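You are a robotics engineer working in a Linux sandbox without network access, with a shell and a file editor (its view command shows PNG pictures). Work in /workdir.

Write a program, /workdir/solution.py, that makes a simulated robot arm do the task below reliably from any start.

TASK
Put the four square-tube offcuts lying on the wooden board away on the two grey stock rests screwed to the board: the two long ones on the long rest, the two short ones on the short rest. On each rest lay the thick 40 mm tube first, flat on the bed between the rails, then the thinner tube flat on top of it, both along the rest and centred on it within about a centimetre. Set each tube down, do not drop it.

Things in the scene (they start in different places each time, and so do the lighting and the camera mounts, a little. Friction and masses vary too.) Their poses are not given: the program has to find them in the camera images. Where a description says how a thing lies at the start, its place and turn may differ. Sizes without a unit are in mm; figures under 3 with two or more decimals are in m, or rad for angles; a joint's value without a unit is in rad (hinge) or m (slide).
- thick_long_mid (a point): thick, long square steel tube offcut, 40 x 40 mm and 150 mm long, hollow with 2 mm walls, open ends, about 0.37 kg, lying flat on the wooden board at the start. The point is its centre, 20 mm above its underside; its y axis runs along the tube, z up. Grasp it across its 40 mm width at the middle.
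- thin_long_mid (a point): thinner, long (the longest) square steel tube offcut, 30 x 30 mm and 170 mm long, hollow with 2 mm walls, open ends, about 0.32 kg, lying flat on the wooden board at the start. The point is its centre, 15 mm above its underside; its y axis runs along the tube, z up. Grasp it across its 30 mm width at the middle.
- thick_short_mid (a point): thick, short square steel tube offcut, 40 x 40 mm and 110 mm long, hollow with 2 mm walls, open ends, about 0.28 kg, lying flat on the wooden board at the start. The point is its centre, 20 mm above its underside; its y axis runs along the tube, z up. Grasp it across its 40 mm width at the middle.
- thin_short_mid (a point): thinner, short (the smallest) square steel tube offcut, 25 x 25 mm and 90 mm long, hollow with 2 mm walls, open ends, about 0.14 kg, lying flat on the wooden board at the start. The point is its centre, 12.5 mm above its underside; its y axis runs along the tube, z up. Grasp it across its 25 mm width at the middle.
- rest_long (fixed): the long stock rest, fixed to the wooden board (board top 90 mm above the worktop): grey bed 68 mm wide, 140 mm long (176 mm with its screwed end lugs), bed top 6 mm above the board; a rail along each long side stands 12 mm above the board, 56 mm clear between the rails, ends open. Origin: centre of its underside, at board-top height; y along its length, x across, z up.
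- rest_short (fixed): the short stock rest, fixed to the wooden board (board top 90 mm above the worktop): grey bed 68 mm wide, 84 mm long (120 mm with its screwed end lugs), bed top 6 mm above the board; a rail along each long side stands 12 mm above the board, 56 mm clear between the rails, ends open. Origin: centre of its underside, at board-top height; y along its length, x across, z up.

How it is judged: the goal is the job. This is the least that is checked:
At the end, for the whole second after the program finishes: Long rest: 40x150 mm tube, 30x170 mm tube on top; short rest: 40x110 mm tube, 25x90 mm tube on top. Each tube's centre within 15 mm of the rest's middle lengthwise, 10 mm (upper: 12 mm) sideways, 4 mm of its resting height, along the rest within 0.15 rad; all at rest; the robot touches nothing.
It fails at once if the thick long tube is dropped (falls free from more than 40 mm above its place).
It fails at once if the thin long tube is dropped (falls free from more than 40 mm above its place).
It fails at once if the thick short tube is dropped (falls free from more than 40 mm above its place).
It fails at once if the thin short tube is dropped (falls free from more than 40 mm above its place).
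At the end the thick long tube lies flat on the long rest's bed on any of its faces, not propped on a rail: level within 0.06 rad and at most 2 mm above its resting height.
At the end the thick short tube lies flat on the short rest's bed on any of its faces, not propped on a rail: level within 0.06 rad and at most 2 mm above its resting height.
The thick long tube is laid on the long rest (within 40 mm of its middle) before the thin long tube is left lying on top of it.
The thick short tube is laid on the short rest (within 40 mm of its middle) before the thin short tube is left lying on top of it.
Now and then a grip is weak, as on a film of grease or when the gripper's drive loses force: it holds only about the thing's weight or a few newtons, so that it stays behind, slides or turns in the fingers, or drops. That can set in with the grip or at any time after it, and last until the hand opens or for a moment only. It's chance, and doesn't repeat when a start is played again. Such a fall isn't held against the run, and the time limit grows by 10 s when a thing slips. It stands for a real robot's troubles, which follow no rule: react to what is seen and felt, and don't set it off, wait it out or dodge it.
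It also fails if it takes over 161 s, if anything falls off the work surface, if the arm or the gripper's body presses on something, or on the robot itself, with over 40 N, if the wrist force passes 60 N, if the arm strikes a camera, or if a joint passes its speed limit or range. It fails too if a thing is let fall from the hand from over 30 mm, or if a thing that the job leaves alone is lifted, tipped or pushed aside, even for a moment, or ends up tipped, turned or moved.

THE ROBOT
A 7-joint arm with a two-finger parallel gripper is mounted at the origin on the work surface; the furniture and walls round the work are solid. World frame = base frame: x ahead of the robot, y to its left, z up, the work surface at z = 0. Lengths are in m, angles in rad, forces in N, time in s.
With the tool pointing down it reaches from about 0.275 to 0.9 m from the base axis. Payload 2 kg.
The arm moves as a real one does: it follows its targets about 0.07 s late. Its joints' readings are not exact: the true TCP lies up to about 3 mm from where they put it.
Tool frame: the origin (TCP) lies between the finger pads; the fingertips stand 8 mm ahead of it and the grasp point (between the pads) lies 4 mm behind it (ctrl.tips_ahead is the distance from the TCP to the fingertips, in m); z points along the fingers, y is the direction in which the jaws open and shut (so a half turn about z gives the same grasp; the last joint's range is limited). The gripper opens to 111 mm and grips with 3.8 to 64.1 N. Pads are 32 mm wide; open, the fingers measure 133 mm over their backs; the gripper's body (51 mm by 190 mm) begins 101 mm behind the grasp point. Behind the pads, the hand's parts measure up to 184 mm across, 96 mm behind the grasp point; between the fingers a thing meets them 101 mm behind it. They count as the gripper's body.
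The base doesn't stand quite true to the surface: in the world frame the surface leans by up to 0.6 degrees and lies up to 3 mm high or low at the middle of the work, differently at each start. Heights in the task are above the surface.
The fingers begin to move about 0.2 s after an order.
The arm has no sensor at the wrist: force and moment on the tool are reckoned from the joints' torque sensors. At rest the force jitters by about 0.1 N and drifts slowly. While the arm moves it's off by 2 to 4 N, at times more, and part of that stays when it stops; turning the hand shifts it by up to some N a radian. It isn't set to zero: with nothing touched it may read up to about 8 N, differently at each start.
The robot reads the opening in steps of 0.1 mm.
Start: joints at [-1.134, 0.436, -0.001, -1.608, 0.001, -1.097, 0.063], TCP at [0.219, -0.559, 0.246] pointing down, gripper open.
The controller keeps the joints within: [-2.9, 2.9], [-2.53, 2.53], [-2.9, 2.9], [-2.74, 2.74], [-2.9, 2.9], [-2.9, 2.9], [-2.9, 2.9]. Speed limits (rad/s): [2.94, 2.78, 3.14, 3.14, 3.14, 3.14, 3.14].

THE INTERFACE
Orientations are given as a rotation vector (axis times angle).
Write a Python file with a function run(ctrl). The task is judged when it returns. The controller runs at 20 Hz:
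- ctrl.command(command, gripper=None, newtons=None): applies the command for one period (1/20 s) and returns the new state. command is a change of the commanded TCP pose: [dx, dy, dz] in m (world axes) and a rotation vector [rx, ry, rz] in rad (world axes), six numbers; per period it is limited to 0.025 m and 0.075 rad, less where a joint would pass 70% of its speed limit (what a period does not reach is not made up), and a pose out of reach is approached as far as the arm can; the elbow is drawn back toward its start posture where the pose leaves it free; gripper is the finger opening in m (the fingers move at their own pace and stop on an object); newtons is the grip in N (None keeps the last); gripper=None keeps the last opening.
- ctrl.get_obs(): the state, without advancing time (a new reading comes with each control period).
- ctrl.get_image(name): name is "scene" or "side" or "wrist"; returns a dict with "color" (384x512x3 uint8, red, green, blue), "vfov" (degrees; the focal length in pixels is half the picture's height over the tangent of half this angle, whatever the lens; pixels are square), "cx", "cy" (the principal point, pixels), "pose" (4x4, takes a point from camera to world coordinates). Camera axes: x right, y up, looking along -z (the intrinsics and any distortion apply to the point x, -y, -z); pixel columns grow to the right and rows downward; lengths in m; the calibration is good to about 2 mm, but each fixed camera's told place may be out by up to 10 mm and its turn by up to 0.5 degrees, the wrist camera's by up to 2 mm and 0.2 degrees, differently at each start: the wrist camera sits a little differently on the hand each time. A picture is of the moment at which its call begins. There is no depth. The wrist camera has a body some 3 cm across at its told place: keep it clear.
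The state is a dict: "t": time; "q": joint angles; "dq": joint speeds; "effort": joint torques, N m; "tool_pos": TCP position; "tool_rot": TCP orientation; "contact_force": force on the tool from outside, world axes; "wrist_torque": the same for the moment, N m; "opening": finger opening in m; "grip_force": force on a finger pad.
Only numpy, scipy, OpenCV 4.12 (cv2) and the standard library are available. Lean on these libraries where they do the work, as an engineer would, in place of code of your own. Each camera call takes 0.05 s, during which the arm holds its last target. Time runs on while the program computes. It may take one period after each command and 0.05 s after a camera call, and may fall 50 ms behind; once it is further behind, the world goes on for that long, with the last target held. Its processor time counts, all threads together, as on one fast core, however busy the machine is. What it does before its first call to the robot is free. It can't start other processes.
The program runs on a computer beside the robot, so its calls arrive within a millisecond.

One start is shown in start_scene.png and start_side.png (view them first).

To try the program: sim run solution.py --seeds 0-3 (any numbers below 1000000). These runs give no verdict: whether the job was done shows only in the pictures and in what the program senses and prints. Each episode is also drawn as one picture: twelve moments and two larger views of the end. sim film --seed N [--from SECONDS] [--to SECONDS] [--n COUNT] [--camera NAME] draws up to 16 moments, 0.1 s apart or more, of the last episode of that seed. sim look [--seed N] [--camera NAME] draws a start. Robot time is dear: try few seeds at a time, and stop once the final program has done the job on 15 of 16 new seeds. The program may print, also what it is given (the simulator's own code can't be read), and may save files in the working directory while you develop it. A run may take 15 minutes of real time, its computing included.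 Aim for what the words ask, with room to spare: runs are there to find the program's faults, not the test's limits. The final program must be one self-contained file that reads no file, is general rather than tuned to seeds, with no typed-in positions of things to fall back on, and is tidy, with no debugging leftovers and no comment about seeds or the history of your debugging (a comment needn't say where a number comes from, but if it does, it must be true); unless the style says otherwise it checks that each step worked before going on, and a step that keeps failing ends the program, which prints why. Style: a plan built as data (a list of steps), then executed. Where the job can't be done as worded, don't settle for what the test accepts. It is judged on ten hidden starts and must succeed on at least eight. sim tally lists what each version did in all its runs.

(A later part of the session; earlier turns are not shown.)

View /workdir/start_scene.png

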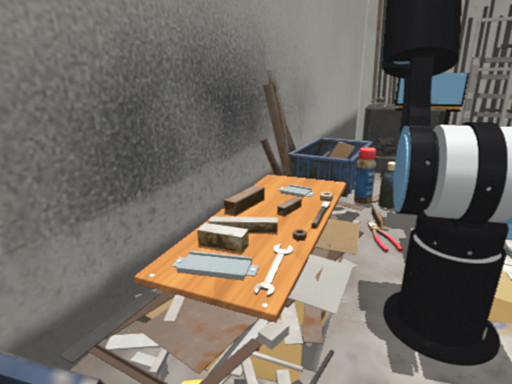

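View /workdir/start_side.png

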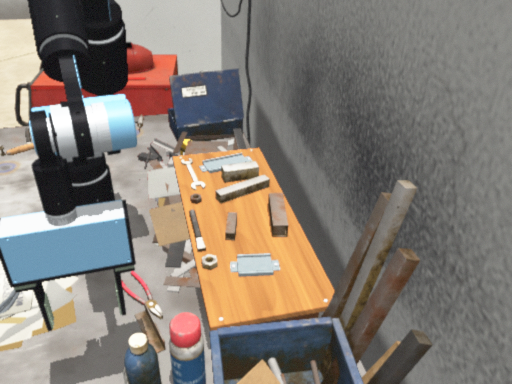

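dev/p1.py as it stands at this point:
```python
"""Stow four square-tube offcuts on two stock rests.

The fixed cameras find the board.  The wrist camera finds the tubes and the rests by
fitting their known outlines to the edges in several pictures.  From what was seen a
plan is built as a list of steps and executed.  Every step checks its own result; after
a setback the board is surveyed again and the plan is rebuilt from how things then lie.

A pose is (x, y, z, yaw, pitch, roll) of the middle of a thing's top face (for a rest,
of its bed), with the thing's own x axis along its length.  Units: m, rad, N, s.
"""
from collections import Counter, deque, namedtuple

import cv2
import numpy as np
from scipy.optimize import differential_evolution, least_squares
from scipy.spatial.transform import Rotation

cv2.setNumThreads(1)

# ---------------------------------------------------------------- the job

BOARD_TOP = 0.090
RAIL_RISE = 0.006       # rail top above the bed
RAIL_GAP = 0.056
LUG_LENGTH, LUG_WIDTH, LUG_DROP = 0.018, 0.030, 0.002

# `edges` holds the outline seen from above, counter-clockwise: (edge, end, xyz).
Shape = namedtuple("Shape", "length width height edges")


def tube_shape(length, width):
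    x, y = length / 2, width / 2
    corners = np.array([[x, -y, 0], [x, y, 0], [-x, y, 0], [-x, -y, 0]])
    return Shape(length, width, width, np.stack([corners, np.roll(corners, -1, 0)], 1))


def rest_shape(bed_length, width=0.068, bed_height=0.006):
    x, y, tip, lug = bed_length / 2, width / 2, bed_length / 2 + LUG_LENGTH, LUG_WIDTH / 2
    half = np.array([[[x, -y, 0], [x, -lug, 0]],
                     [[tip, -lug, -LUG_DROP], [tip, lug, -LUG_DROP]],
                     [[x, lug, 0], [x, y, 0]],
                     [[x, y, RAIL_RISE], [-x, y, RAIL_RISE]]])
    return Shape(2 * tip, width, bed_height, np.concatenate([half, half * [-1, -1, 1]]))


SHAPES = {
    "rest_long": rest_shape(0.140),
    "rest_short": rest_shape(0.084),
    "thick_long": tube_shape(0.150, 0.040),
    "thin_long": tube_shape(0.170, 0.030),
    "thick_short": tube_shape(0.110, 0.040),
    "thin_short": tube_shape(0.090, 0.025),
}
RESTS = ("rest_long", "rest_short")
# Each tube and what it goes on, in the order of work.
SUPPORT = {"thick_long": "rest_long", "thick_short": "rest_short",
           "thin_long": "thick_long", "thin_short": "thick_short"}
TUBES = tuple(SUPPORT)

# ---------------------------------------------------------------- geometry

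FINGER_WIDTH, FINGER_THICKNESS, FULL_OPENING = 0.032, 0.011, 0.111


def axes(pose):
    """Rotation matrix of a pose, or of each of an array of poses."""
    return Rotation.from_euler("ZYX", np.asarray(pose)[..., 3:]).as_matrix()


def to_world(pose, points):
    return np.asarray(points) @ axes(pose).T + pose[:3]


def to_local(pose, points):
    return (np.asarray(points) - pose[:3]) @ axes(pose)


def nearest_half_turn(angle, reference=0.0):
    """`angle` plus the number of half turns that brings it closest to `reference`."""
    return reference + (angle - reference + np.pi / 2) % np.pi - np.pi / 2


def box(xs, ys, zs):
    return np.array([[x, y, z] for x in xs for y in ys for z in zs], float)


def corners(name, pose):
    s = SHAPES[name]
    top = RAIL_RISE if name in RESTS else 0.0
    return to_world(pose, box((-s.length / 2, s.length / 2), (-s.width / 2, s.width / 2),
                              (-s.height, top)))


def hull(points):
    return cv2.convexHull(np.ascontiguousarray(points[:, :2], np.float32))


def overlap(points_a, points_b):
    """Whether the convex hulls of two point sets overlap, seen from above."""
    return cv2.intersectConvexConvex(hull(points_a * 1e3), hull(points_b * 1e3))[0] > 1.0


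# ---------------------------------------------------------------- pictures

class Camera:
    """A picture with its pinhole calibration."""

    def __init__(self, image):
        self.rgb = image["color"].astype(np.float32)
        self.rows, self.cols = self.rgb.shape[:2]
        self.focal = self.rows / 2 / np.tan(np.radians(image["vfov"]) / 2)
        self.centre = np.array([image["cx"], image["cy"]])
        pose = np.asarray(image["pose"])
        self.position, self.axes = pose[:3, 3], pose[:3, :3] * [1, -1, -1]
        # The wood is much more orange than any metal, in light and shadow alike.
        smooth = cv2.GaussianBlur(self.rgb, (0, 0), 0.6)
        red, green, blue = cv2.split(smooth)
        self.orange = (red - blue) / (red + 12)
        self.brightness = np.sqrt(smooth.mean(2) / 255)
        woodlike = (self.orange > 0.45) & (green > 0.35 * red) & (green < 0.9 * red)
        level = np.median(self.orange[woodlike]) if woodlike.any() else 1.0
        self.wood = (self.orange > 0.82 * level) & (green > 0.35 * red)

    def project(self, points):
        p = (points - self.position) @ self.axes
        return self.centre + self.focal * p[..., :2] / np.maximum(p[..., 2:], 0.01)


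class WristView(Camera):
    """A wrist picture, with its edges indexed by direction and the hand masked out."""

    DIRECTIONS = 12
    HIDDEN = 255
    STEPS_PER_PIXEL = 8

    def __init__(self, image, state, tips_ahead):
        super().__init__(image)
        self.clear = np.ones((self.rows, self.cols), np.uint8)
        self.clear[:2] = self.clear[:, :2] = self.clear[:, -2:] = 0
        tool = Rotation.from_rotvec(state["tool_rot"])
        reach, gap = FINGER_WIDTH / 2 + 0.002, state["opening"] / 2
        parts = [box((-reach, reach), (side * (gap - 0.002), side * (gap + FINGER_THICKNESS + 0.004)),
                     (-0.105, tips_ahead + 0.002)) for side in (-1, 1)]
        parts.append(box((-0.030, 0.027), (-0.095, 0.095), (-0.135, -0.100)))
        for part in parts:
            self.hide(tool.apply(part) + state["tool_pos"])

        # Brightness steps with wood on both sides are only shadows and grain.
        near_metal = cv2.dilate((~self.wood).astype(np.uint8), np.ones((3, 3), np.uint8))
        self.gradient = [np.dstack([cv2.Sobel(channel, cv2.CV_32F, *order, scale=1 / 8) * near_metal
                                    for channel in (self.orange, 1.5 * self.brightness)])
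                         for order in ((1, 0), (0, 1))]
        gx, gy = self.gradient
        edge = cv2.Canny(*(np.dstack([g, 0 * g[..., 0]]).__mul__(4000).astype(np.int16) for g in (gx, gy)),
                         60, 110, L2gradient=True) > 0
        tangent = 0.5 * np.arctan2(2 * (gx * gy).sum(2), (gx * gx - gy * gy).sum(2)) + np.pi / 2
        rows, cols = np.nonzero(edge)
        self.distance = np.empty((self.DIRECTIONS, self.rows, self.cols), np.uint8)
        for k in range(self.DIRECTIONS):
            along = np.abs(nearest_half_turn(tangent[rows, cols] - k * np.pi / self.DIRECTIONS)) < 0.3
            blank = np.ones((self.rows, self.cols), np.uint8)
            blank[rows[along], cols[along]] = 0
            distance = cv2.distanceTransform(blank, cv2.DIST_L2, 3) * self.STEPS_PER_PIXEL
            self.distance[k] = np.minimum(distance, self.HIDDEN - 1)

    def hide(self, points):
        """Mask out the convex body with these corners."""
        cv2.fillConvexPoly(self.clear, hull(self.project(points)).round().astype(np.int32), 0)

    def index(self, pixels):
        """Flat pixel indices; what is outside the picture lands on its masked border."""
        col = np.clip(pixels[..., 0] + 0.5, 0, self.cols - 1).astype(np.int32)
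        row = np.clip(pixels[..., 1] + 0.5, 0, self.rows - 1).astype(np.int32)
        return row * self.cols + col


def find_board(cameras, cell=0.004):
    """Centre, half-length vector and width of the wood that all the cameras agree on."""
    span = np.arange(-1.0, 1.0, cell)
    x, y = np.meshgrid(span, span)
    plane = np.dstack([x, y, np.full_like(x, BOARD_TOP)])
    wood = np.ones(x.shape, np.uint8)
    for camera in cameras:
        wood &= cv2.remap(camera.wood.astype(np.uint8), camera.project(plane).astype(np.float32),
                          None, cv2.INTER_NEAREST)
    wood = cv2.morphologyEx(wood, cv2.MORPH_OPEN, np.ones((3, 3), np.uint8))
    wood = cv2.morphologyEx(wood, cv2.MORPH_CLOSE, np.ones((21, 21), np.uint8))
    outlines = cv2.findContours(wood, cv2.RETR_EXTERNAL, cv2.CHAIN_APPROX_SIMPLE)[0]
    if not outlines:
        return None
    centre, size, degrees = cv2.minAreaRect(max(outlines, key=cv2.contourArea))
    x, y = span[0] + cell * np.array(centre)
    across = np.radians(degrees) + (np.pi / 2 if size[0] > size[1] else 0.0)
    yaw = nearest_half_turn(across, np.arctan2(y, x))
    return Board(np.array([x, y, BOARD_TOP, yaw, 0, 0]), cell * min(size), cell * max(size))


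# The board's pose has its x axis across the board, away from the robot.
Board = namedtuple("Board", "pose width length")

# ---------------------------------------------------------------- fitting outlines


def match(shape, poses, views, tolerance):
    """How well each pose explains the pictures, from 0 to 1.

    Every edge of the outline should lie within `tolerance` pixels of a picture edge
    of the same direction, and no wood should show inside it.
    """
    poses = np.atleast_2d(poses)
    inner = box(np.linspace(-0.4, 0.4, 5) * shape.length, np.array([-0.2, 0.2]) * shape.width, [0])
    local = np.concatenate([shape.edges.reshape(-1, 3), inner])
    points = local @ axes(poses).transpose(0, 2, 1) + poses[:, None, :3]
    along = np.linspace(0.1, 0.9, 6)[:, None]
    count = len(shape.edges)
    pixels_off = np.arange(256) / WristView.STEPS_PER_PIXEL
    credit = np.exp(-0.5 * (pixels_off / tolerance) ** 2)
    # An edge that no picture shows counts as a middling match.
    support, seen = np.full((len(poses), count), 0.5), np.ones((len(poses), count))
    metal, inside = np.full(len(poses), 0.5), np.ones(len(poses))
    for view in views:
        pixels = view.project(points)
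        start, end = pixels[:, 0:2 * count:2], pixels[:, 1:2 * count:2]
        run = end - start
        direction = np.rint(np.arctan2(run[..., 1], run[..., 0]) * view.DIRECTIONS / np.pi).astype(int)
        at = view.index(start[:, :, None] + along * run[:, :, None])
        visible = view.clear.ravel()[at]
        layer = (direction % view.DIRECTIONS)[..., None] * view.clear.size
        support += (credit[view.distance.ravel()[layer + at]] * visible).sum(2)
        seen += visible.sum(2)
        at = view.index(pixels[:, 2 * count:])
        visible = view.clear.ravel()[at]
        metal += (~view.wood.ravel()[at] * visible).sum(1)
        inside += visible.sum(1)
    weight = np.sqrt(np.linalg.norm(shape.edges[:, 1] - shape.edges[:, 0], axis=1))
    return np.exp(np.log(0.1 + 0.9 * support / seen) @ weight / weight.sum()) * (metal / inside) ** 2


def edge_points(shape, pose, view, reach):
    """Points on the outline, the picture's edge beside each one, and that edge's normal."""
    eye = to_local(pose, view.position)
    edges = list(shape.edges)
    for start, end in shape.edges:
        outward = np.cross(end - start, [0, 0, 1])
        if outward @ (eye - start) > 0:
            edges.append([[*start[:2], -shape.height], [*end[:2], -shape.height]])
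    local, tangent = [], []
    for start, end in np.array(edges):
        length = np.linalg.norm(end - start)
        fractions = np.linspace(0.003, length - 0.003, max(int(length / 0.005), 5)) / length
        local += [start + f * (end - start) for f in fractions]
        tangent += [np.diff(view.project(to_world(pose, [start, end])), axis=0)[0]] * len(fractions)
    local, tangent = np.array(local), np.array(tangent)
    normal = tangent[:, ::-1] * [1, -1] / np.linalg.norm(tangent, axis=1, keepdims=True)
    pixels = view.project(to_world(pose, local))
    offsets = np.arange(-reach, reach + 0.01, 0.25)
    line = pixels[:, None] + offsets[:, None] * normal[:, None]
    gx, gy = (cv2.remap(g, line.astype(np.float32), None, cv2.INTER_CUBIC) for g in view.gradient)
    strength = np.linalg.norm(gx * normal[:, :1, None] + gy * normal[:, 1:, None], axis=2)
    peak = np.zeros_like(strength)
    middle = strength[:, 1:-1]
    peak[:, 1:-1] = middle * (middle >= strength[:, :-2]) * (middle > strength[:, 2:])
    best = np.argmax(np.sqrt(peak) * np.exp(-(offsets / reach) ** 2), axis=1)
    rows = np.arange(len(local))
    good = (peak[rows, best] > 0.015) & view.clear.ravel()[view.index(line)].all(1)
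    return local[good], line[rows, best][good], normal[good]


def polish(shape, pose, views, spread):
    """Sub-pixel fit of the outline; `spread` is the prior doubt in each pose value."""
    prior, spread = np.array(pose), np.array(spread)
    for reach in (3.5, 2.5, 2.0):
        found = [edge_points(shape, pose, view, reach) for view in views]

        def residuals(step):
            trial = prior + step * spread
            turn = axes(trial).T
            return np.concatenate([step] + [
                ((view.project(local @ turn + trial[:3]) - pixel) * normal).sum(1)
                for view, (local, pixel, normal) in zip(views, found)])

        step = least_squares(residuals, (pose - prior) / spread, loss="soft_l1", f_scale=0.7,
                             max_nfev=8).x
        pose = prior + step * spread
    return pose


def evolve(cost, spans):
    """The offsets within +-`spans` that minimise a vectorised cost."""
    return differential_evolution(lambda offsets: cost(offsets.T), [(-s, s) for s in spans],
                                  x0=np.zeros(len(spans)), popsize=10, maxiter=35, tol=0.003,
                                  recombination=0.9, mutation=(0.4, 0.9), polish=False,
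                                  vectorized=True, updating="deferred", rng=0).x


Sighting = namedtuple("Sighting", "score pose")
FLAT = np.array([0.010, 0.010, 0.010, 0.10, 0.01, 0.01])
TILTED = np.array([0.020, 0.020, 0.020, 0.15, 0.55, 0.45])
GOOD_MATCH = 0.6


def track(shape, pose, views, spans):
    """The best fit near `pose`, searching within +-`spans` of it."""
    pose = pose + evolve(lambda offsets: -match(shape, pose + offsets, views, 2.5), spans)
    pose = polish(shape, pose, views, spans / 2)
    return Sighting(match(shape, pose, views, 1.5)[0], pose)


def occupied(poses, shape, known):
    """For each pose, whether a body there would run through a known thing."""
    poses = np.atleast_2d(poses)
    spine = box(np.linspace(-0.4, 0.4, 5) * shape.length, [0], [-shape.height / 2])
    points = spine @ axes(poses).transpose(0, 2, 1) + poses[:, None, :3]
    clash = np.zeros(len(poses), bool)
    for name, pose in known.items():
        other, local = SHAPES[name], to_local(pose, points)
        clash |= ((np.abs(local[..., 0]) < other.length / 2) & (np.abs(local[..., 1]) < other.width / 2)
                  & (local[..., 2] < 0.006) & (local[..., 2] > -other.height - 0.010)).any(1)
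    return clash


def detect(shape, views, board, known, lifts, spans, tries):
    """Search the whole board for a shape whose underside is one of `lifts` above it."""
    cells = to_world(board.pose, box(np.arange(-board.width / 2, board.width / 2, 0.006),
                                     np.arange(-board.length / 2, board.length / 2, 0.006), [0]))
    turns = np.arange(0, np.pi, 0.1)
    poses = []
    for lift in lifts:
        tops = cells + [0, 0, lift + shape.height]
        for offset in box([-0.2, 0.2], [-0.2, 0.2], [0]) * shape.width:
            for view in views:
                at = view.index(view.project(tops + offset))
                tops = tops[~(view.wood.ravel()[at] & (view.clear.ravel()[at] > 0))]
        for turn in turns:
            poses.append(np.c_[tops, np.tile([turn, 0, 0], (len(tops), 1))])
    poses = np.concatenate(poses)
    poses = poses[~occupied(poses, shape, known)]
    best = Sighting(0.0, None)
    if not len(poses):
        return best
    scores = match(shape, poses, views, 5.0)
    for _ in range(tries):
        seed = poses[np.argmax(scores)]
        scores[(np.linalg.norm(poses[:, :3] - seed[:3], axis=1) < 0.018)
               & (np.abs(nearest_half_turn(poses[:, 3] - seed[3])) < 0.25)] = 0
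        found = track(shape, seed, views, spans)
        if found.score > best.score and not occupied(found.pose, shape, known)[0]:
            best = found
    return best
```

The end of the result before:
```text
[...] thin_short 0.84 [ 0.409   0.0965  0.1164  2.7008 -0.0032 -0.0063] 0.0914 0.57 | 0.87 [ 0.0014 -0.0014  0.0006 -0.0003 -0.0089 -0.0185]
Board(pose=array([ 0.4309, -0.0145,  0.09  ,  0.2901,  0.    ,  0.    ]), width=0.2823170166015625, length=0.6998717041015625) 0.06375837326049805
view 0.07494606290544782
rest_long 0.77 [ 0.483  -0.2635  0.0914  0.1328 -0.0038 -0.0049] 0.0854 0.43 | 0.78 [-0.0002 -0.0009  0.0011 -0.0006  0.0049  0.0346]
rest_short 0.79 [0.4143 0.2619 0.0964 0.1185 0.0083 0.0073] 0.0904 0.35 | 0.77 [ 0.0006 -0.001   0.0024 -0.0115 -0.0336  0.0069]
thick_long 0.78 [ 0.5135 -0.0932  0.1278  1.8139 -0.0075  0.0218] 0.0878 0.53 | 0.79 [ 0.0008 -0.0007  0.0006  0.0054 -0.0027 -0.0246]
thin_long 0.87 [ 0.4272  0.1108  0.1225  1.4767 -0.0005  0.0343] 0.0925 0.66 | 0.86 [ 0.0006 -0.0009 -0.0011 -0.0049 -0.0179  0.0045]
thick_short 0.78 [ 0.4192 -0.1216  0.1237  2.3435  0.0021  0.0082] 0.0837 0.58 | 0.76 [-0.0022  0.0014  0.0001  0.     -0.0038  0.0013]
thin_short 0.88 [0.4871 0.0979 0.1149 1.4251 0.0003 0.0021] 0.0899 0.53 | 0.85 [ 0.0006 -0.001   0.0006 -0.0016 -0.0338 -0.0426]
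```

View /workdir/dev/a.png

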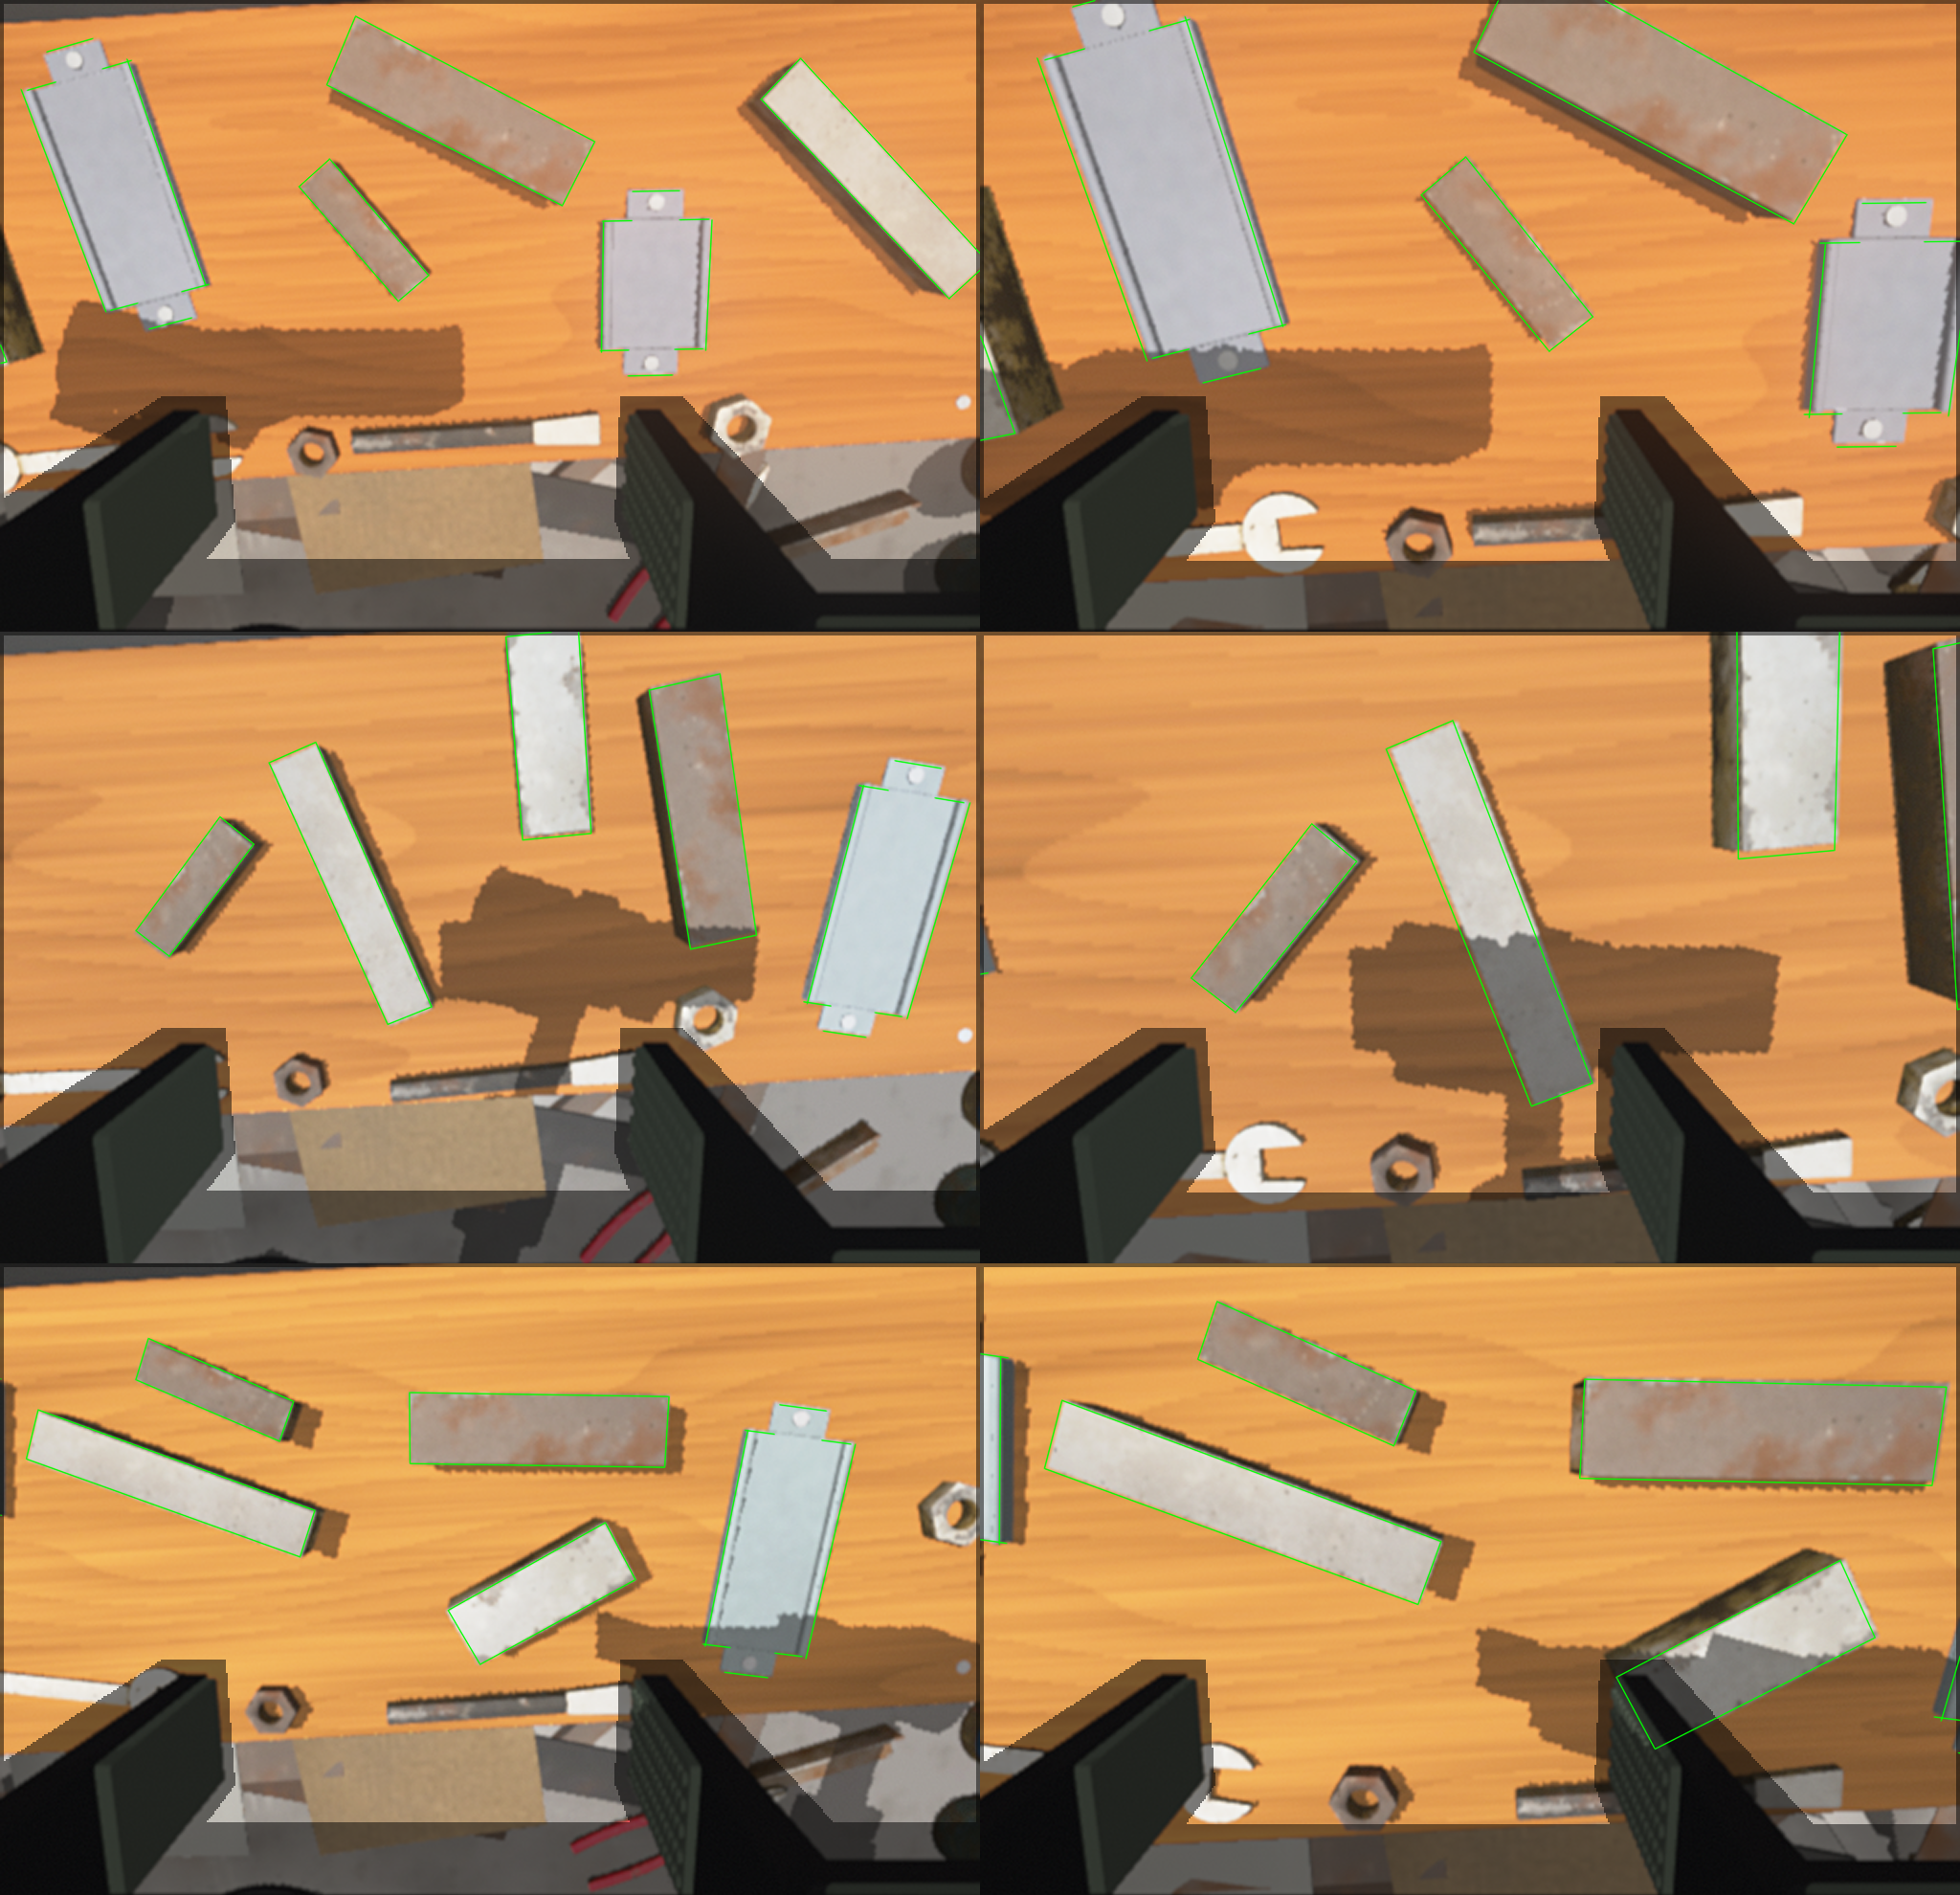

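```bash
cd /workdir; python3 - <<'E'
s=open('dev/p1.py').read()
s=s.replace("0.018, 0.030, 0.002","0.018, 0.034, 0.002")
a=s.index("def polish");b=s.index("def evolve")
s=s[:a]+'''def polish(shape, pose, views, spread):
    """Sub-pixel fit of the outline; `spread` is the prior doubt in each pose value.

    Each picture may also shift by a pixel or so, as the joint readings are not exact.
    """
    prior, step = pose, np.zeros(6 + 2 * len(views))
    for reach in (3.5, 2.5, 2.5):
        found = [edge_points(shape, pose, view, reach) for view in views]

        def residuals(step):
            trial, shifts = prior + step[:6] * spread, step[6:].reshape(-1, 2)
            turn = axes(trial).T
            return np.concatenate([step] + [
                ((view.project(local @ turn + trial[:3]) + shift - pixel) * normal).sum(1)
                for view, shift, (local, pixel, normal) in zip(views, shifts, found)])

        step = least_squares(residuals, step, loss="soft_l1", f_scale=0.7, max_nfev=8).x
        pose = prior + step[:6] * spread
    return pose


'''+s[b:]
s=s.replace('''        edge = cv2.Canny(*(np.dstack([g, 0 * g[..., 0]]).__mul__(4000).astype(np.int16) for g in (gx, gy)),
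                         60, 110, L2gradient=True) > 0
        tangent = 0.5 * np.arctan2(2 * (gx * gy).sum(2), (gx * gx - gy * gy).sum(2)) + np.pi / 2
        rows, cols = np.nonzero(edge)
''','''        rows, cols = np.nonzero(cv2.Canny((4000 * gx).astype(np.int16), (4000 * gy).astype(np.int16),
                                          60, 110, L2gradient=True))
        gx, gy = gx[rows, cols], gy[rows, cols]
        tangent = 0.5 * np.arctan2(2 * (gx * gy).sum(1), (gx * gx - gy * gy).sum(1)) + np.pi / 2
''').replace("tangent[rows, cols] - k","tangent - k")
s=s.replace('''    HIDDEN = 255
''','').replace("self.HIDDEN - 1","255")
s=s.replace('''    cells = to_world(board.pose, box(np.arange(-board.width / 2, board.width / 2, 0.006),
                                     np.arange(-board.length / 2, board.length / 2, 0.006), [0]))
''','''    cells = board_cells(board, 0.006)
''')
s=s.replace('''# ---------------------------------------------------------------- fitting outlines
''','''
def board_cells(board, cell):
    return to_world(board.pose, box(np.arange(-board.width / 2, board.width / 2, cell),
                                    np.arange(-board.length / 2, board.length / 2, cell), [0]))


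# ---------------------------------------------------------------- fitting outlines
''')
s=s.replace("return np.array([[x, y, z] for x in xs for y in ys for z in zs], float)",'return np.stack(np.meshgrid(xs, ys, zs), -1).reshape(-1, 3).astype(float)')
s+='''
def track_held(shape, expected, view):
    """The pose of a gripped tube, which can only slide and turn in the plane of the pads."""
    heading = axes([0, 0, 0, expected[3], 0, 0])

    def poses(offsets):
        offsets = np.atleast_2d(offsets)
        result = np.tile(expected, (len(offsets), 1))
        result[:, :3] += offsets[:, :3] @ heading.T
        result[:, 4] += offsets[:, 3]
        return result

    best = Sighting(0.0, expected)
    for spans in ([0.006, 0.004, 0.006, 0.05], [0.020, 0.004, 0.025, 0.35], [0.040, 0.004, 0.030, 0.9]):
        pose = poses(evolve(lambda offsets: -match(shape, poses(offsets), [view], 3.0), spans))[0]
        pose = polish(shape, pose, [view], np.array([0.004, 0.004, 0.004, 0.01, 0.05, 0.005]))
        score = match(shape, pose, [view], 1.5)[0]
        if score > best.score + 0.03:
            best = Sighting(score, pose)
        if best.score > SURE_MATCH:
            break
    return best


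def find_clutter(views, board, things):
    """Points of the board covered by something that is neither a tube nor a rest."""
    cells = board_cells(board, 0.003)
    bare, covered = np.zeros(len(cells), bool), np.zeros(len(cells), bool)
    for view in views:
        clear = view.clear.copy()
        for name, pose in things.items():
            view.hide(corners(name, pose))
        at = view.index(view.project(cells))
        seen = cv2.erode(view.clear, np.ones((7, 7), np.uint8)).ravel()[at] > 0
        view.clear = clear
        bare |= seen & view.wood.ravel()[at]
        covered |= seen
    return cells[covered & ~bare] + [0, 0, CLUTTER_HEIGHT]


# ---------------------------------------------------------------- the arm

PERIOD = 0.05
GRIP_FORCE = 55.0
BUMP_FORCE = 18.0
TOUCH_FORCE = 6.0
WRIST_TURN = 2.3        # how far the hand may turn from facing straight outward


class Setback(Exception):
    """A step did not have its intended result."""


def hand_rotation(pose):
    """The tool orientation that points down with its x axis along that of `pose`."""
    return Rotation.from_euler("ZYX", pose[3:]) * Rotation.from_euler("x", np.pi)


class Arm:
    """Smooth, force-guarded moves.  `target` is the commanded TCP, as a pose."""

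    def __init__(self, ctrl):
        self.ctrl = ctrl
        self.state = ctrl.get_obs()
        self.target = self.measured_pose()
        self.held_width = None
        self.forces = deque(maxlen=8)

    def measured_pose(self):
        upright = Rotation.from_rotvec(self.state["tool_rot"]) * Rotation.from_euler("x", np.pi)
        return np.r_[self.state["tool_pos"], upright.as_euler("ZYX")]

    def step(self, pose, **gripper):
        """Command `pose` for one period."""
        turn = (hand_rotation(pose) * hand_rotation(self.target).inv()).as_rotvec()
        self.state = self.ctrl.command(np.r_[pose[:3] - self.target[:3], turn], **gripper)
        self.target = np.array(pose)
        self.forces.append(np.asarray(self.state["contact_force"]))
        if self.held_width and self.state["opening"] < self.held_width - 0.006:
            self.held_width = None
            raise Setback("the tube slipped out of the fingers")

    def wait(self, seconds):
        for _ in range(round(seconds / PERIOD)):
            self.step(self.target)

    def move(self, pose, speed=0.35, turn_speed=1.3, guarded=True):
        """Move in a straight line; back off and raise a Setback on bumping into something."""
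        start, change = self.target, np.asarray(pose) - self.target
        distance, angle = np.linalg.norm(change[:3]), np.linalg.norm(change[3:])
        seconds = max(np.pi / 2 * max(distance / speed, angle / turn_speed),
                      np.pi * np.sqrt(distance / 2 / ACCELERATION), 0.6 * np.sqrt(angle))
        phases = np.linspace(0, np.pi, int(seconds / PERIOD) + 2)
        path = start + (0.5 - 0.5 * np.cos(phases))[:, None] * change
        for k in range(1, len(path)):
            self.step(path[k])
            if guarded and np.linalg.norm(self.forces[-1] - self.forces[0]) > BUMP_FORCE:
                for back in path[max(k - 5, 0):k][::-1]:
                    self.step(back)
                self.forces.clear()
                raise Setback("the hand bumped into something")

    def settle(self):
        """Come to rest, then make up what the arm fell short of its target."""
        self.wait(0.2)
        goal = self.target
        self.target = self.measured_pose()
        self.target[3] = nearest_half_turn(self.target[3], goal[3])
        if np.linalg.norm((goal - self.target)[:3]) > 0.002 or np.abs(goal - self.target)[3:].max() > 0.01:
            self.move(goal)
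            self.wait(0.2)
        self.target = goal

    def rise_to(self, z, **options):
        if z > self.target[2]:
            self.move(np.r_[self.target[:2], z, self.target[3:]], **options)

    def lower_until_touch(self, lowest, speed):
        """Creep down to `lowest` at most; whether something was felt on the way."""
        lift = []
        while self.target[2] > lowest:
            self.step(self.target - [0, 0, speed * PERIOD, 0, 0, 0])
            lift.append(self.forces[-1][2])
            if lift[-1] - np.median(lift) > TOUCH_FORCE:
                return True
        return False

    def order_fingers(self, opening):
        self.held_width = None
        self.step(self.target, gripper=opening, newtons=GRIP_FORCE)

    def await_fingers(self):
        """Wait for the fingers to stop; returns their opening."""
        self.wait(0.25)
        for _ in range(60):
            before = self.state["opening"]
            self.wait(0.1)
            if abs(self.state["opening"] - before) < 0.0003:
                break
        return self.state["opening"]

    def snap(self):
        """Take a wrist picture; returns what a WristView is made from."""
        return self.ctrl.get_image("wrist"), self.state, self.ctrl.tips_ahead


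# ---------------------------------------------------------------- the steps

SURVEY_HEIGHT = 0.36    # of the TCP above the board
LOOK_HEIGHT = 0.125     # of the TCP above the thing looked at
LOOK_BASELINE = 0.05
CARRY_CLEARANCE = 0.025
CLUTTER_HEIGHT = 0.022
ACCELERATION = 1.2
MAX_SETBACKS = 4
SURE_MATCH = 0.75
NEAR = np.array([0.008, 0.008, 0.008, 0.06, 0.08, 0.08])

Step = namedtuple("Step", "action thing", defaults=[None])
Grasp = namedtuple("Grasp", "shift depth clearance")


def rest_of(name):
    return name if name in RESTS else rest_of(SUPPORT[name])


def within_wrist_range(pose, preferred_yaw):
    """The same pose, turned end for end if that suits the wrist or the preferred yaw."""
    outward = np.arctan2(pose[1], pose[0])
    yaw = nearest_half_turn(pose[3], preferred_yaw)
    if abs(yaw - outward) > WRIST_TURN:
        yaw = nearest_half_turn(yaw, outward)
    sign = np.sign(np.cos(yaw - pose[3]))
    return np.r_[pose[:3], yaw, sign * pose[4:]]


class Job:
    """What is known about the board, and the steps that a plan is made of."""

    def __init__(self, ctrl):
        self.ctrl, self.arm = ctrl, Arm(ctrl)
        self.board = None
        self.poses = {}         # latest pose of each tube and rest
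        self.homes = {}         # where each tube lay at first
        self.clutter = None
        self.gauged = set()     # rests that have been measured from close by
        self.held = None        # pose of the gripped tube relative to the hand

    # ---- reasoning about what was seen

    def goal(self, tube):
        """Where a tube belongs: centred on its rest, lying on its support."""
        rest, below = self.poses[rest_of(tube)], self.poses[SUPPORT[tube]]
        stack = SHAPES[tube].height + (0 if SUPPORT[tube] in RESTS else SHAPES[SUPPORT[tube]].height)
        centre = rest[:2] if SUPPORT[tube] in RESTS else (rest[:2] + below[:2]) / 2
        return np.r_[centre, rest[2] + stack, rest[3], 0, 0]

    def misplacement(self, tube):
        """A tube's offset from the middle of its rest (along, across, up) and its turn."""
        pose, rest = self.poses[tube], self.poses[rest_of(tube)]
        along, across, _ = to_local(rest, pose[:3])
        return along, across, pose[2] - self.goal(tube)[2], nearest_half_turn(pose[3] - rest[3])

    def is_stowed(self, tube):
        along, across, up, turn = np.abs(self.misplacement(tube))
        play = (RAIL_GAP - SHAPES[tube].width) / 2 if SUPPORT[tube] in RESTS else 0.012
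        return (along < 0.009 and across < 0.007 and across + turn * SHAPES[tube].length / 2 < play
                and up < 0.010 and turn < 0.08 and abs(self.poses[tube][4]) < 0.1
                and (SUPPORT[tube] in RESTS or self.is_stowed(SUPPORT[tube])))

    def obstacles(self, without):
        """Points on the tops of everything on the board but one tube."""
        points = [self.clutter]
        for name, pose in self.poses.items():
            if name != without:
                s = SHAPES[name]
                top = box(np.linspace(-0.5, 0.5, 45) * s.length, np.linspace(-0.5, 0.5, 18) * s.width, [0])
                if name in RESTS:
                    top[np.abs(top[:, 1]) > RAIL_GAP / 2 - 0.001, 2] = RAIL_RISE
                    top = top[(np.abs(top[:, 0]) < s.length / 2 - LUG_LENGTH) | (np.abs(top[:, 1]) < LUG_WIDTH / 2)]
                points.append(to_world(pose, top))
        return np.concatenate(points)

    def choose_grasp(self, tube):
        """A grasp as near the middle and as deep as leaves room for the fingers."""
        shape = SHAPES[tube]
        x, y, z = to_local(np.r_[self.poses[tube][:5], 0], self.obstacles(without=tube)).T
        deepest = min(shape.height - 0.007, 0.026)
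        options = []
        for shift in np.arange(-0.03, 0.031, 0.01):
            for depth in np.arange(deepest, 0.011, -0.003):
                in_way = (np.abs(x - shift) < FINGER_WIDTH / 2 + 0.004) & (z > -depth - 0.004)
                gap = np.abs(y[in_way]).min(initial=1.0) - shape.width / 2
                clearance = min((gap - FINGER_THICKNESS) / 2, 0.010)
                cost = abs(shift) + 1.5 * (deepest - depth) + 15 * max(0.005 - clearance, 0)
                options.append((cost, Grasp(shift, depth, clearance)))
        return min(options)[1]

    def carry_height(self, tube, start, end):
        """The height of the tube's top at which it clears everything between two poses."""
        shape = SHAPES[tube]
        points = self.obstacles(without=tube)
        highest = max(start[2], end[2]) - shape.height
        for pose in np.linspace(start, end, 40):
            x, y, _ = np.abs(to_local(np.r_[pose[:4], 0, 0], points)).T
            beneath = (x < shape.length / 2 + 0.015) & (y < shape.width / 2 + 0.025)
            highest = points[beneath, 2].max(initial=highest)
        sag = abs(np.sin(start[4])) * shape.length / 2
        return highest + CARRY_CLEARANCE + shape.height + sag

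    # ---- looking

    def hover(self, pose):
        """Bring the empty, open hand to `pose` without dipping on the way."""
        arm = self.arm
        arm.rise_to(min(pose[2], BOARD_TOP + 0.15), guarded=False)
        arm.order_fingers(FULL_OPENING)
        arm.move(pose)
        arm.settle()

    def scan(self):
        """Wrist views from high above, along the whole board."""
        stations = to_world(self.board.pose, box([-0.025], np.linspace(-0.33, 0.33, 4) * self.board.length,
                                                 [SURVEY_HEIGHT]))
        stations = sorted(stations, key=lambda p: p[1], reverse=self.arm.target[1] > self.board.pose[1])
        self.arm.rise_to(BOARD_TOP + (0.15 if self.poses else SURVEY_HEIGHT), guarded=False)
        pictures = []
        for station in stations:
            self.hover(np.r_[station, self.board.pose[3:]])
            pictures.append(self.arm.snap())
        return [WristView(*picture) for picture in pictures]

    def look_closely(self, name, spans, preferred_yaw):
        """Measure a thing from two points above it, ending straight over it."""
        pose = within_wrist_range(self.poses[name], preferred_yaw)
        over = np.r_[pose[:2], pose[2] + LOOK_HEIGHT, pose[3], 0, 0]
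        aside = np.r_[axes(over)[:, 1] * LOOK_BASELINE, 0, 0, 0]
        aside *= np.sign(aside[:2] @ (self.board.pose[:2] - over[:2])) or 1
        stations = sorted([over + aside, over], key=lambda p: np.linalg.norm((p - self.arm.target)[:2]))
        pictures = []
        for station in stations:
            self.hover(station)
            pictures.append(self.arm.snap())
        found = track(SHAPES[name], pose, [WristView(*picture) for picture in pictures], spans)
        if found.score < GOOD_MATCH:
            raise Setback(f"it is not where it was expected (match {found.score:.2f})")
        self.poses[name] = found.pose

    def look_at_held(self, tube):
        """Update where the tube sits in the hand."""
        view = WristView(*self.arm.snap())
        hand = self.arm.measured_pose()
        expected = np.r_[to_world(hand, self.held[:3]), hand[3:] + self.held[3:]]
        found = track_held(SHAPES[tube], expected, view)
        if found.score > 0.5:
            tilt = found.pose[4] - hand[4]
            self.held = np.r_[to_local(hand, found.pose[:3]), 0, tilt if abs(tilt) > 0.04 else 0, 0]
        return found.score > 0.5

    def hand_pose_for(self, pose):
        """The hand pose that brings the held tube to `pose`, as far as the hand can tilt."""
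        hand = np.r_[0, 0, 0, pose[3], np.clip(pose[4] - self.held[4], -0.5, 0.5), 0]
        hand[:3] = pose[:3] - to_world(hand, self.held[:3])
        return hand

    # ---- actions

    def survey(self, _):
        """Find the board, then everything on it."""
        self.board = find_board([Camera(self.ctrl.get_image(name)) for name in ("scene", "side")])
        if self.board is None or self.board.length < 0.3:
            raise Setback("the board is not to be seen")
        views, poses = self.scan(), {}
        for name, shape in SHAPES.items():
            found = detect(shape, views, self.board, poses, [0], FLAT, tries=5)
            if found.score < GOOD_MATCH:
                raise Setback(f"{name} was not found (match {found.score:.2f})")
            poses[name] = within_wrist_range(np.r_[found.pose[:4], 0, 0], self.board.pose[3])
        self.clutter = find_clutter(views, self.board, poses)
        self.poses, self.homes = poses, dict(poses)

    def resurvey(self, _):
        """Find the tubes again; any of them may have fallen or been knocked."""
        views = self.scan()
        known = {}
        for tube in reversed(TUBES):
            above = [t for t in known if SUPPORT[t] == tube]
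            if above and self.lies_on(above[0], tube, known[above[0]]):
                known[tube] = self.poses[tube]
                continue
            found = track(SHAPES[tube], self.poses[tube], views, NEAR)
            if found.score > SURE_MATCH:
                known[tube] = found.pose
        for tube in reversed(TUBES):
            if tube not in known:
                found = detect(SHAPES[tube], views, self.board, known, [0.003, 0.022, 0.044], TILTED, tries=10)
                if found.score < 0.5:
                    raise Setback(f"{tube} was not found (match {found.score:.2f})")
                known[tube] = found.pose
        self.poses.update(known)

    def lies_on(self, upper, lower, pose):
        return (pose[2] - self.poses[lower][2] > 0.012
                and overlap(corners(upper, pose), corners(lower, self.poses[lower])))

    def gauge(self, rest):
        """Measure a rest from close by, with the hand turned as it will be for placing."""
        self.look_closely(rest, FLAT, self.poses[rest][3])
        self.poses[rest][4:] = 0
        self.gauged.add(rest)

    def pick(self, tube):
        """Grip a tube across its width."""
        arm, shape = self.arm, SHAPES[tube]
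        self.look_closely(tube, NEAR, self.poses[rest_of(tube)][3])
        pose = self.poses[tube]
        shift, depth, clearance = self.choose_grasp(tube)
        if clearance < 0.0:
            raise Setback("there is no room for the fingers")
        tilt = np.clip(pose[4], -0.5, 0.5) if abs(pose[4]) > 0.06 else 0.0
        grip = np.r_[0, 0, 0, pose[3], tilt, 0]
        grip[:3] = to_world(np.r_[pose[:3], grip[3:]], [shift, 0, self.ctrl.tips_ahead - depth])
        grip[:3] += axes(grip)[:, 1] * np.sin(pose[5]) * depth / 2
        arm.order_fingers(shape.width + 2 * max(clearance, 0.003) + abs(np.sin(pose[5])) * depth)
        arm.move(grip + [0, 0, depth + 0.02, 0, 0, 0])
        arm.await_fingers()
        arm.settle()
        arm.move(grip, speed=0.06)
        arm.order_fingers(0.0)
        opening = arm.await_fingers()
        if abs(opening - shape.width) > 0.003:
            raise Setback(f"the fingers closed to {1000 * opening:.0f} mm")
        arm.held_width = shape.width
        self.held = np.array([-shift, 0, depth - self.ctrl.tips_ahead, 0, 0, 0])

    def stow(self, tube):
        self.put(tube, self.goal(tube))

    def park(self, tube):
        """Put a tube that is in the way back where it first lay."""
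        self.put(tube, within_wrist_range(self.homes[tube], self.arm.target[3]))

    def put(self, tube, goal):
        """Carry the held tube to `goal`, lower it until it touches, and let go."""
        arm, shape = self.arm, SHAPES[tube]
        top = self.carry_height(tube, self.poses[tube], goal)
        arm.rise_to(arm.target[2] + top - self.poses[tube][2], speed=0.15, guarded=False)
        arm.move(self.hand_pose_for(np.r_[goal[:2], top, goal[3:]]), speed=0.25, turn_speed=1.0)
        arm.settle()
        seen = self.look_at_held(tube)
        final = self.hand_pose_for(goal)
        arm.move(np.r_[final[:2], max(arm.target[2], final[2] + 0.015), final[3:]], speed=0.1)
        if seen:
            arm.move(final + [0, 0, 0.010, 0, 0, 0], speed=0.08)
        arm.wait(0.1)
        touched = arm.lower_until_touch(final[2] - 0.008, speed=0.012)
        self.poses[tube] = goal
        self.release(shape.width)

    def release(self, width):
        self.arm.order_fingers(width + 0.014)
        self.arm.await_fingers()

    def confirm(self, tube):
        """Check from above that a tube lies where it belongs."""
        self.look_closely(tube, NEAR, self.poses[rest_of(tube)][3])
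        along, across, up, turn = self.misplacement(tube)
        report = (f"{1000 * along:+.1f} mm along, {1000 * across:+.1f} mm across, "
                  f"{1000 * up:+.1f} mm up, turned {turn:+.3f} rad")
        if not self.is_stowed(tube):
            raise Setback(f"it lies {report}")
        print(f"{tube} is on {SUPPORT[tube]}: {report}")

    def recover(self):
        """Leave the hand empty and open after a setback."""
        arm = self.arm
        if arm.held_width:
            try:
                arm.lower_until_touch(BOARD_TOP, speed=0.02)
            except Setback:
                pass
        if arm.state["opening"] < FULL_OPENING - 0.005:
            self.release(arm.state["opening"])


# ---------------------------------------------------------------- the plan

def make_plan(job):
    """The steps that remain, given how the tubes lie now."""
    plan = []
    for tube in TUBES:
        if job.is_stowed(tube):
            continue
        if rest_of(tube) not in job.gauged and SUPPORT[tube] in RESTS:
            plan.append(Step(Job.gauge, rest_of(tube)))
        plan += [Step(Job.pick, tube), Step(Job.stow, tube), Step(Job.confirm, tube)]
    return plan


def run(ctrl):
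    job = Job(ctrl)
    setbacks = Counter()
    plan = deque([Step(Job.survey)])
    while plan:
        step = plan.popleft()
        try:
            step.action(job, step.thing)
        except Setback as setback:
            name = f"{step.action.__name__} {step.thing or 'the board'}"
            print(f"{job.arm.state['t']:.1f} s, {name}: {setback}")
            job.recover()
            setbacks[step] += 1
            if setbacks[step] == MAX_SETBACKS:
                print(f"Giving up: '{name}' failed {MAX_SETBACKS} times.")
                return
            plan = deque([Step(Job.resurvey if job.poses else Job.survey)])
        else:
            if step.action in (Job.survey, Job.resurvey):
                plan = deque(make_plan(job))
    print(f"All four tubes are stowed after {job.arm.state['t']:.1f} s.")
'''
open('solution.py','w').write(s)
E
cat > dev/wrap.py <<'E'

# ---- development recorder
import pickle,os,traceback,time
np.set_printoptions(precision=4,suppress=True,linewidth=160)
_run=run; LOG={'obs':[],'ims':[],'ev':[],'fits':[]}
class Rec:
    def __init__(s,c): s.c=c; s.tips_ahead=c.tips_ahead
    def get_obs(s): return s.c.get_obs()
    def command(s,cmd,**k):
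        k=FAULT(s,k)
        o=s.c.command(cmd,**k); LOG['obs'].append(dict(o,cmd=np.array(cmd),**k)); s.o=o; return o
    def get_image(s,n):
        im=s.c.get_image(n); LOG['ims'].append((n,im,s.c.get_obs())); return im
def FAULT(s,k): return k
def _ev(*a):
    t=LOG['obs'][-1]['t'] if LOG['obs'] else 0
    LOG['ev'].append((t,)+a)
def _wrap(cls,name):
    f=getattr(cls,name)
    def g(self,*a,**k):
        _ev(name,'in',a); r=f(self,*a,**k); _ev(name,'out',a,r, dict(self.poses) if cls is Job else None, getattr(self,'held',None)); return r
    g.__name__=name; setattr(cls,name,g)
for n in 'survey resurvey gauge pick stow park confirm choose_grasp look_at_held recover carry_height'.split(): _wrap(Job,n)
_wrap(Arm,'lower_until_touch')
def _wf(name):
    f=globals()[name]
    def g(shape,*a,**k):
        r=f(shape,*a,**k); nm=[n for n in SHAPES if SHAPES[n] is shape][0]
        LOG['fits'].append((LOG['obs'][-1]['t'],name,nm,r.score,r.pose,len(LOG['ims']))); return r
    globals()[name]=g
for n in ('track','detect','track_held'): _wf(n)
def run(ctrl):
    try: _run(Rec(ctrl))
    except Exception: traceback.print_exc(); print(traceback.format_exc())
    k=0
    while True:
        try: f=open(f'dev/r{k}.pkl','xb'); break
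        except FileExistsError: k+=1
    ev=[tuple(tuple(x) if isinstance(x,tuple) else x for x in e) for e in LOG['ev']]
    pickle.dump(dict(LOG,ev=ev),f); f.close(); print('log',k)
E
cat > dev/rep.py <<'E'
import sys,pickle,numpy as np
np.set_printoptions(precision=4,suppress=True,linewidth=160)
L=pickle.load(open(f'dev/r{sys.argv[1]}.pkl','rb'))
rows=[(f[0],0,f'   fit {f[1]} {f[2]} {f[3]:.2f} {f[4]} im{f[5]}') for f in L['fits'] if len(sys.argv)>2 or f[1]!='track' or f[0]>12]
for e in L['ev']:
    if e[2]=='out': rows.append((e[0],1,f'{e[1]} {e[3][:1]} -> {np.array(e[4]) if e[4] is not None else ""} {e[6] if e[1]=="look_at_held" else ""}'))
for r in sorted(rows,key=lambda r:r[:2]): print(f'{r[0]:6.2f}',r[2])
E
cat solution.py dev/wrap.py > devrun.py; sim run devrun.py --seeds 0; python3 dev/rep.py 0
```

```text
seed 0: ran (7.97 s, 0.07 s of it while the program computed)
  peaks (forces smoothed over 0.04 s; joint_speed as a share of its limit): {'wrist_N': 1.53, 'joint_speed': 0.24}
  printed:
    Traceback (most recent call last):
      File "/workdir/devrun.py", line 849, in run
        try: _run(Rec(ctrl))
             ~~~~^^^^^^^^^^^
      File "/workdir/devrun.py", line 803, in run
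        step.action(job, step.thing)
        ~~~~~~~~~~~^^^^^^^^^^^^^^^^^
      File "/workdir/devrun.py", line 837, in g
        _ev(name,'in',a); r=f(self,*a,**k); _ev(name,'out',a,r, dict(self.poses) if cls is Job else None, getattr(self,'held',None)); return r
                            ~^^^^^^^^^^^^^
      File "/workdir/devrun.py", line 669, in survey
        views, poses = self.scan(), {}
                       ~~~~~~~~~^^
      File "/workdir/devrun.py", line 627, in scan
        return [WristView(*picture) for picture in pictures]
                ~~~~~~~~~^^^^^^^^^^
      File "/workdir/devrun.py", line 153, in __init__
        rows, cols = np.nonzero(cv2.Canny((4000 * gx).astype(np.int16), (4000 * gy).astype(np.int16),
                                ~~~~~~~~~^^^^^^^^^^^^^^^^^^^^^^^^^^^^^^^^^^^^^^^^^^^^^^^^^^^^^^^^^^^^
    cv2.error: OpenCV(4.12.0) /io/opencv/modules/imgproc/src/canny.cpp:864: error: (-215:Assertion failed) _dx.type() == CV_16SC1 || _dx.type() == CV_16SC3 in function 'Canny'
    
    Traceback (most recent call last):
      File "/workdir/devrun.py", line 849, in run
        try: _run(Rec(ctrl))
             ~~~~^^^^^^^^^^^
      File "/workdir/devrun.py", line 803, in run
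        step.action(job, step.thing)
        ~~~~~~~~~~~^^^^^^^^^^^^^^^^^
      File "/workdir/devrun.py", line 837, in g
        _ev(name,'in',a); r=f(self,*a,**k); _ev(name,'out',a,r, dict(self.poses) if cls is Job else None, getattr(self,'held',None)); return r
                            ~^^^^^^^^^^^^^
      File "/workdir/devrun.py", line 669, in survey
        views, poses = self.scan(), {}
                       ~~~~~~~~~^^
      File "/workdir/devrun.py", line 627, in scan
        return [WristView(*picture) for picture in pictures]
                ~~~~~~~~~^^^^^^^^^^
      File "/workdir/devrun.py", line 153, in __init__
        rows, cols = np.nonzero(cv2.Canny((4000 * gx).astype(np.int16), (4000 * gy).astype(np.int16),
                                ~~~~~~~~~^^^^^^^^^^^^^^^^^^^^^^^^^^^^^^^^^^^^^^^^^^^^^^^^^^^^^^^^^^^^
    cv2.error: OpenCV(4.12.0) /io/opencv/modules/imgproc/src/canny.cpp:864: error: (-215:Assertion failed) _dx.type() == CV_16SC1 || _dx.type() == CV_16SC3 in function 'Canny'
    
    
    log 0
seed 0 drawn, picture: /workdir/pics/film_5_0.png
1 run
```

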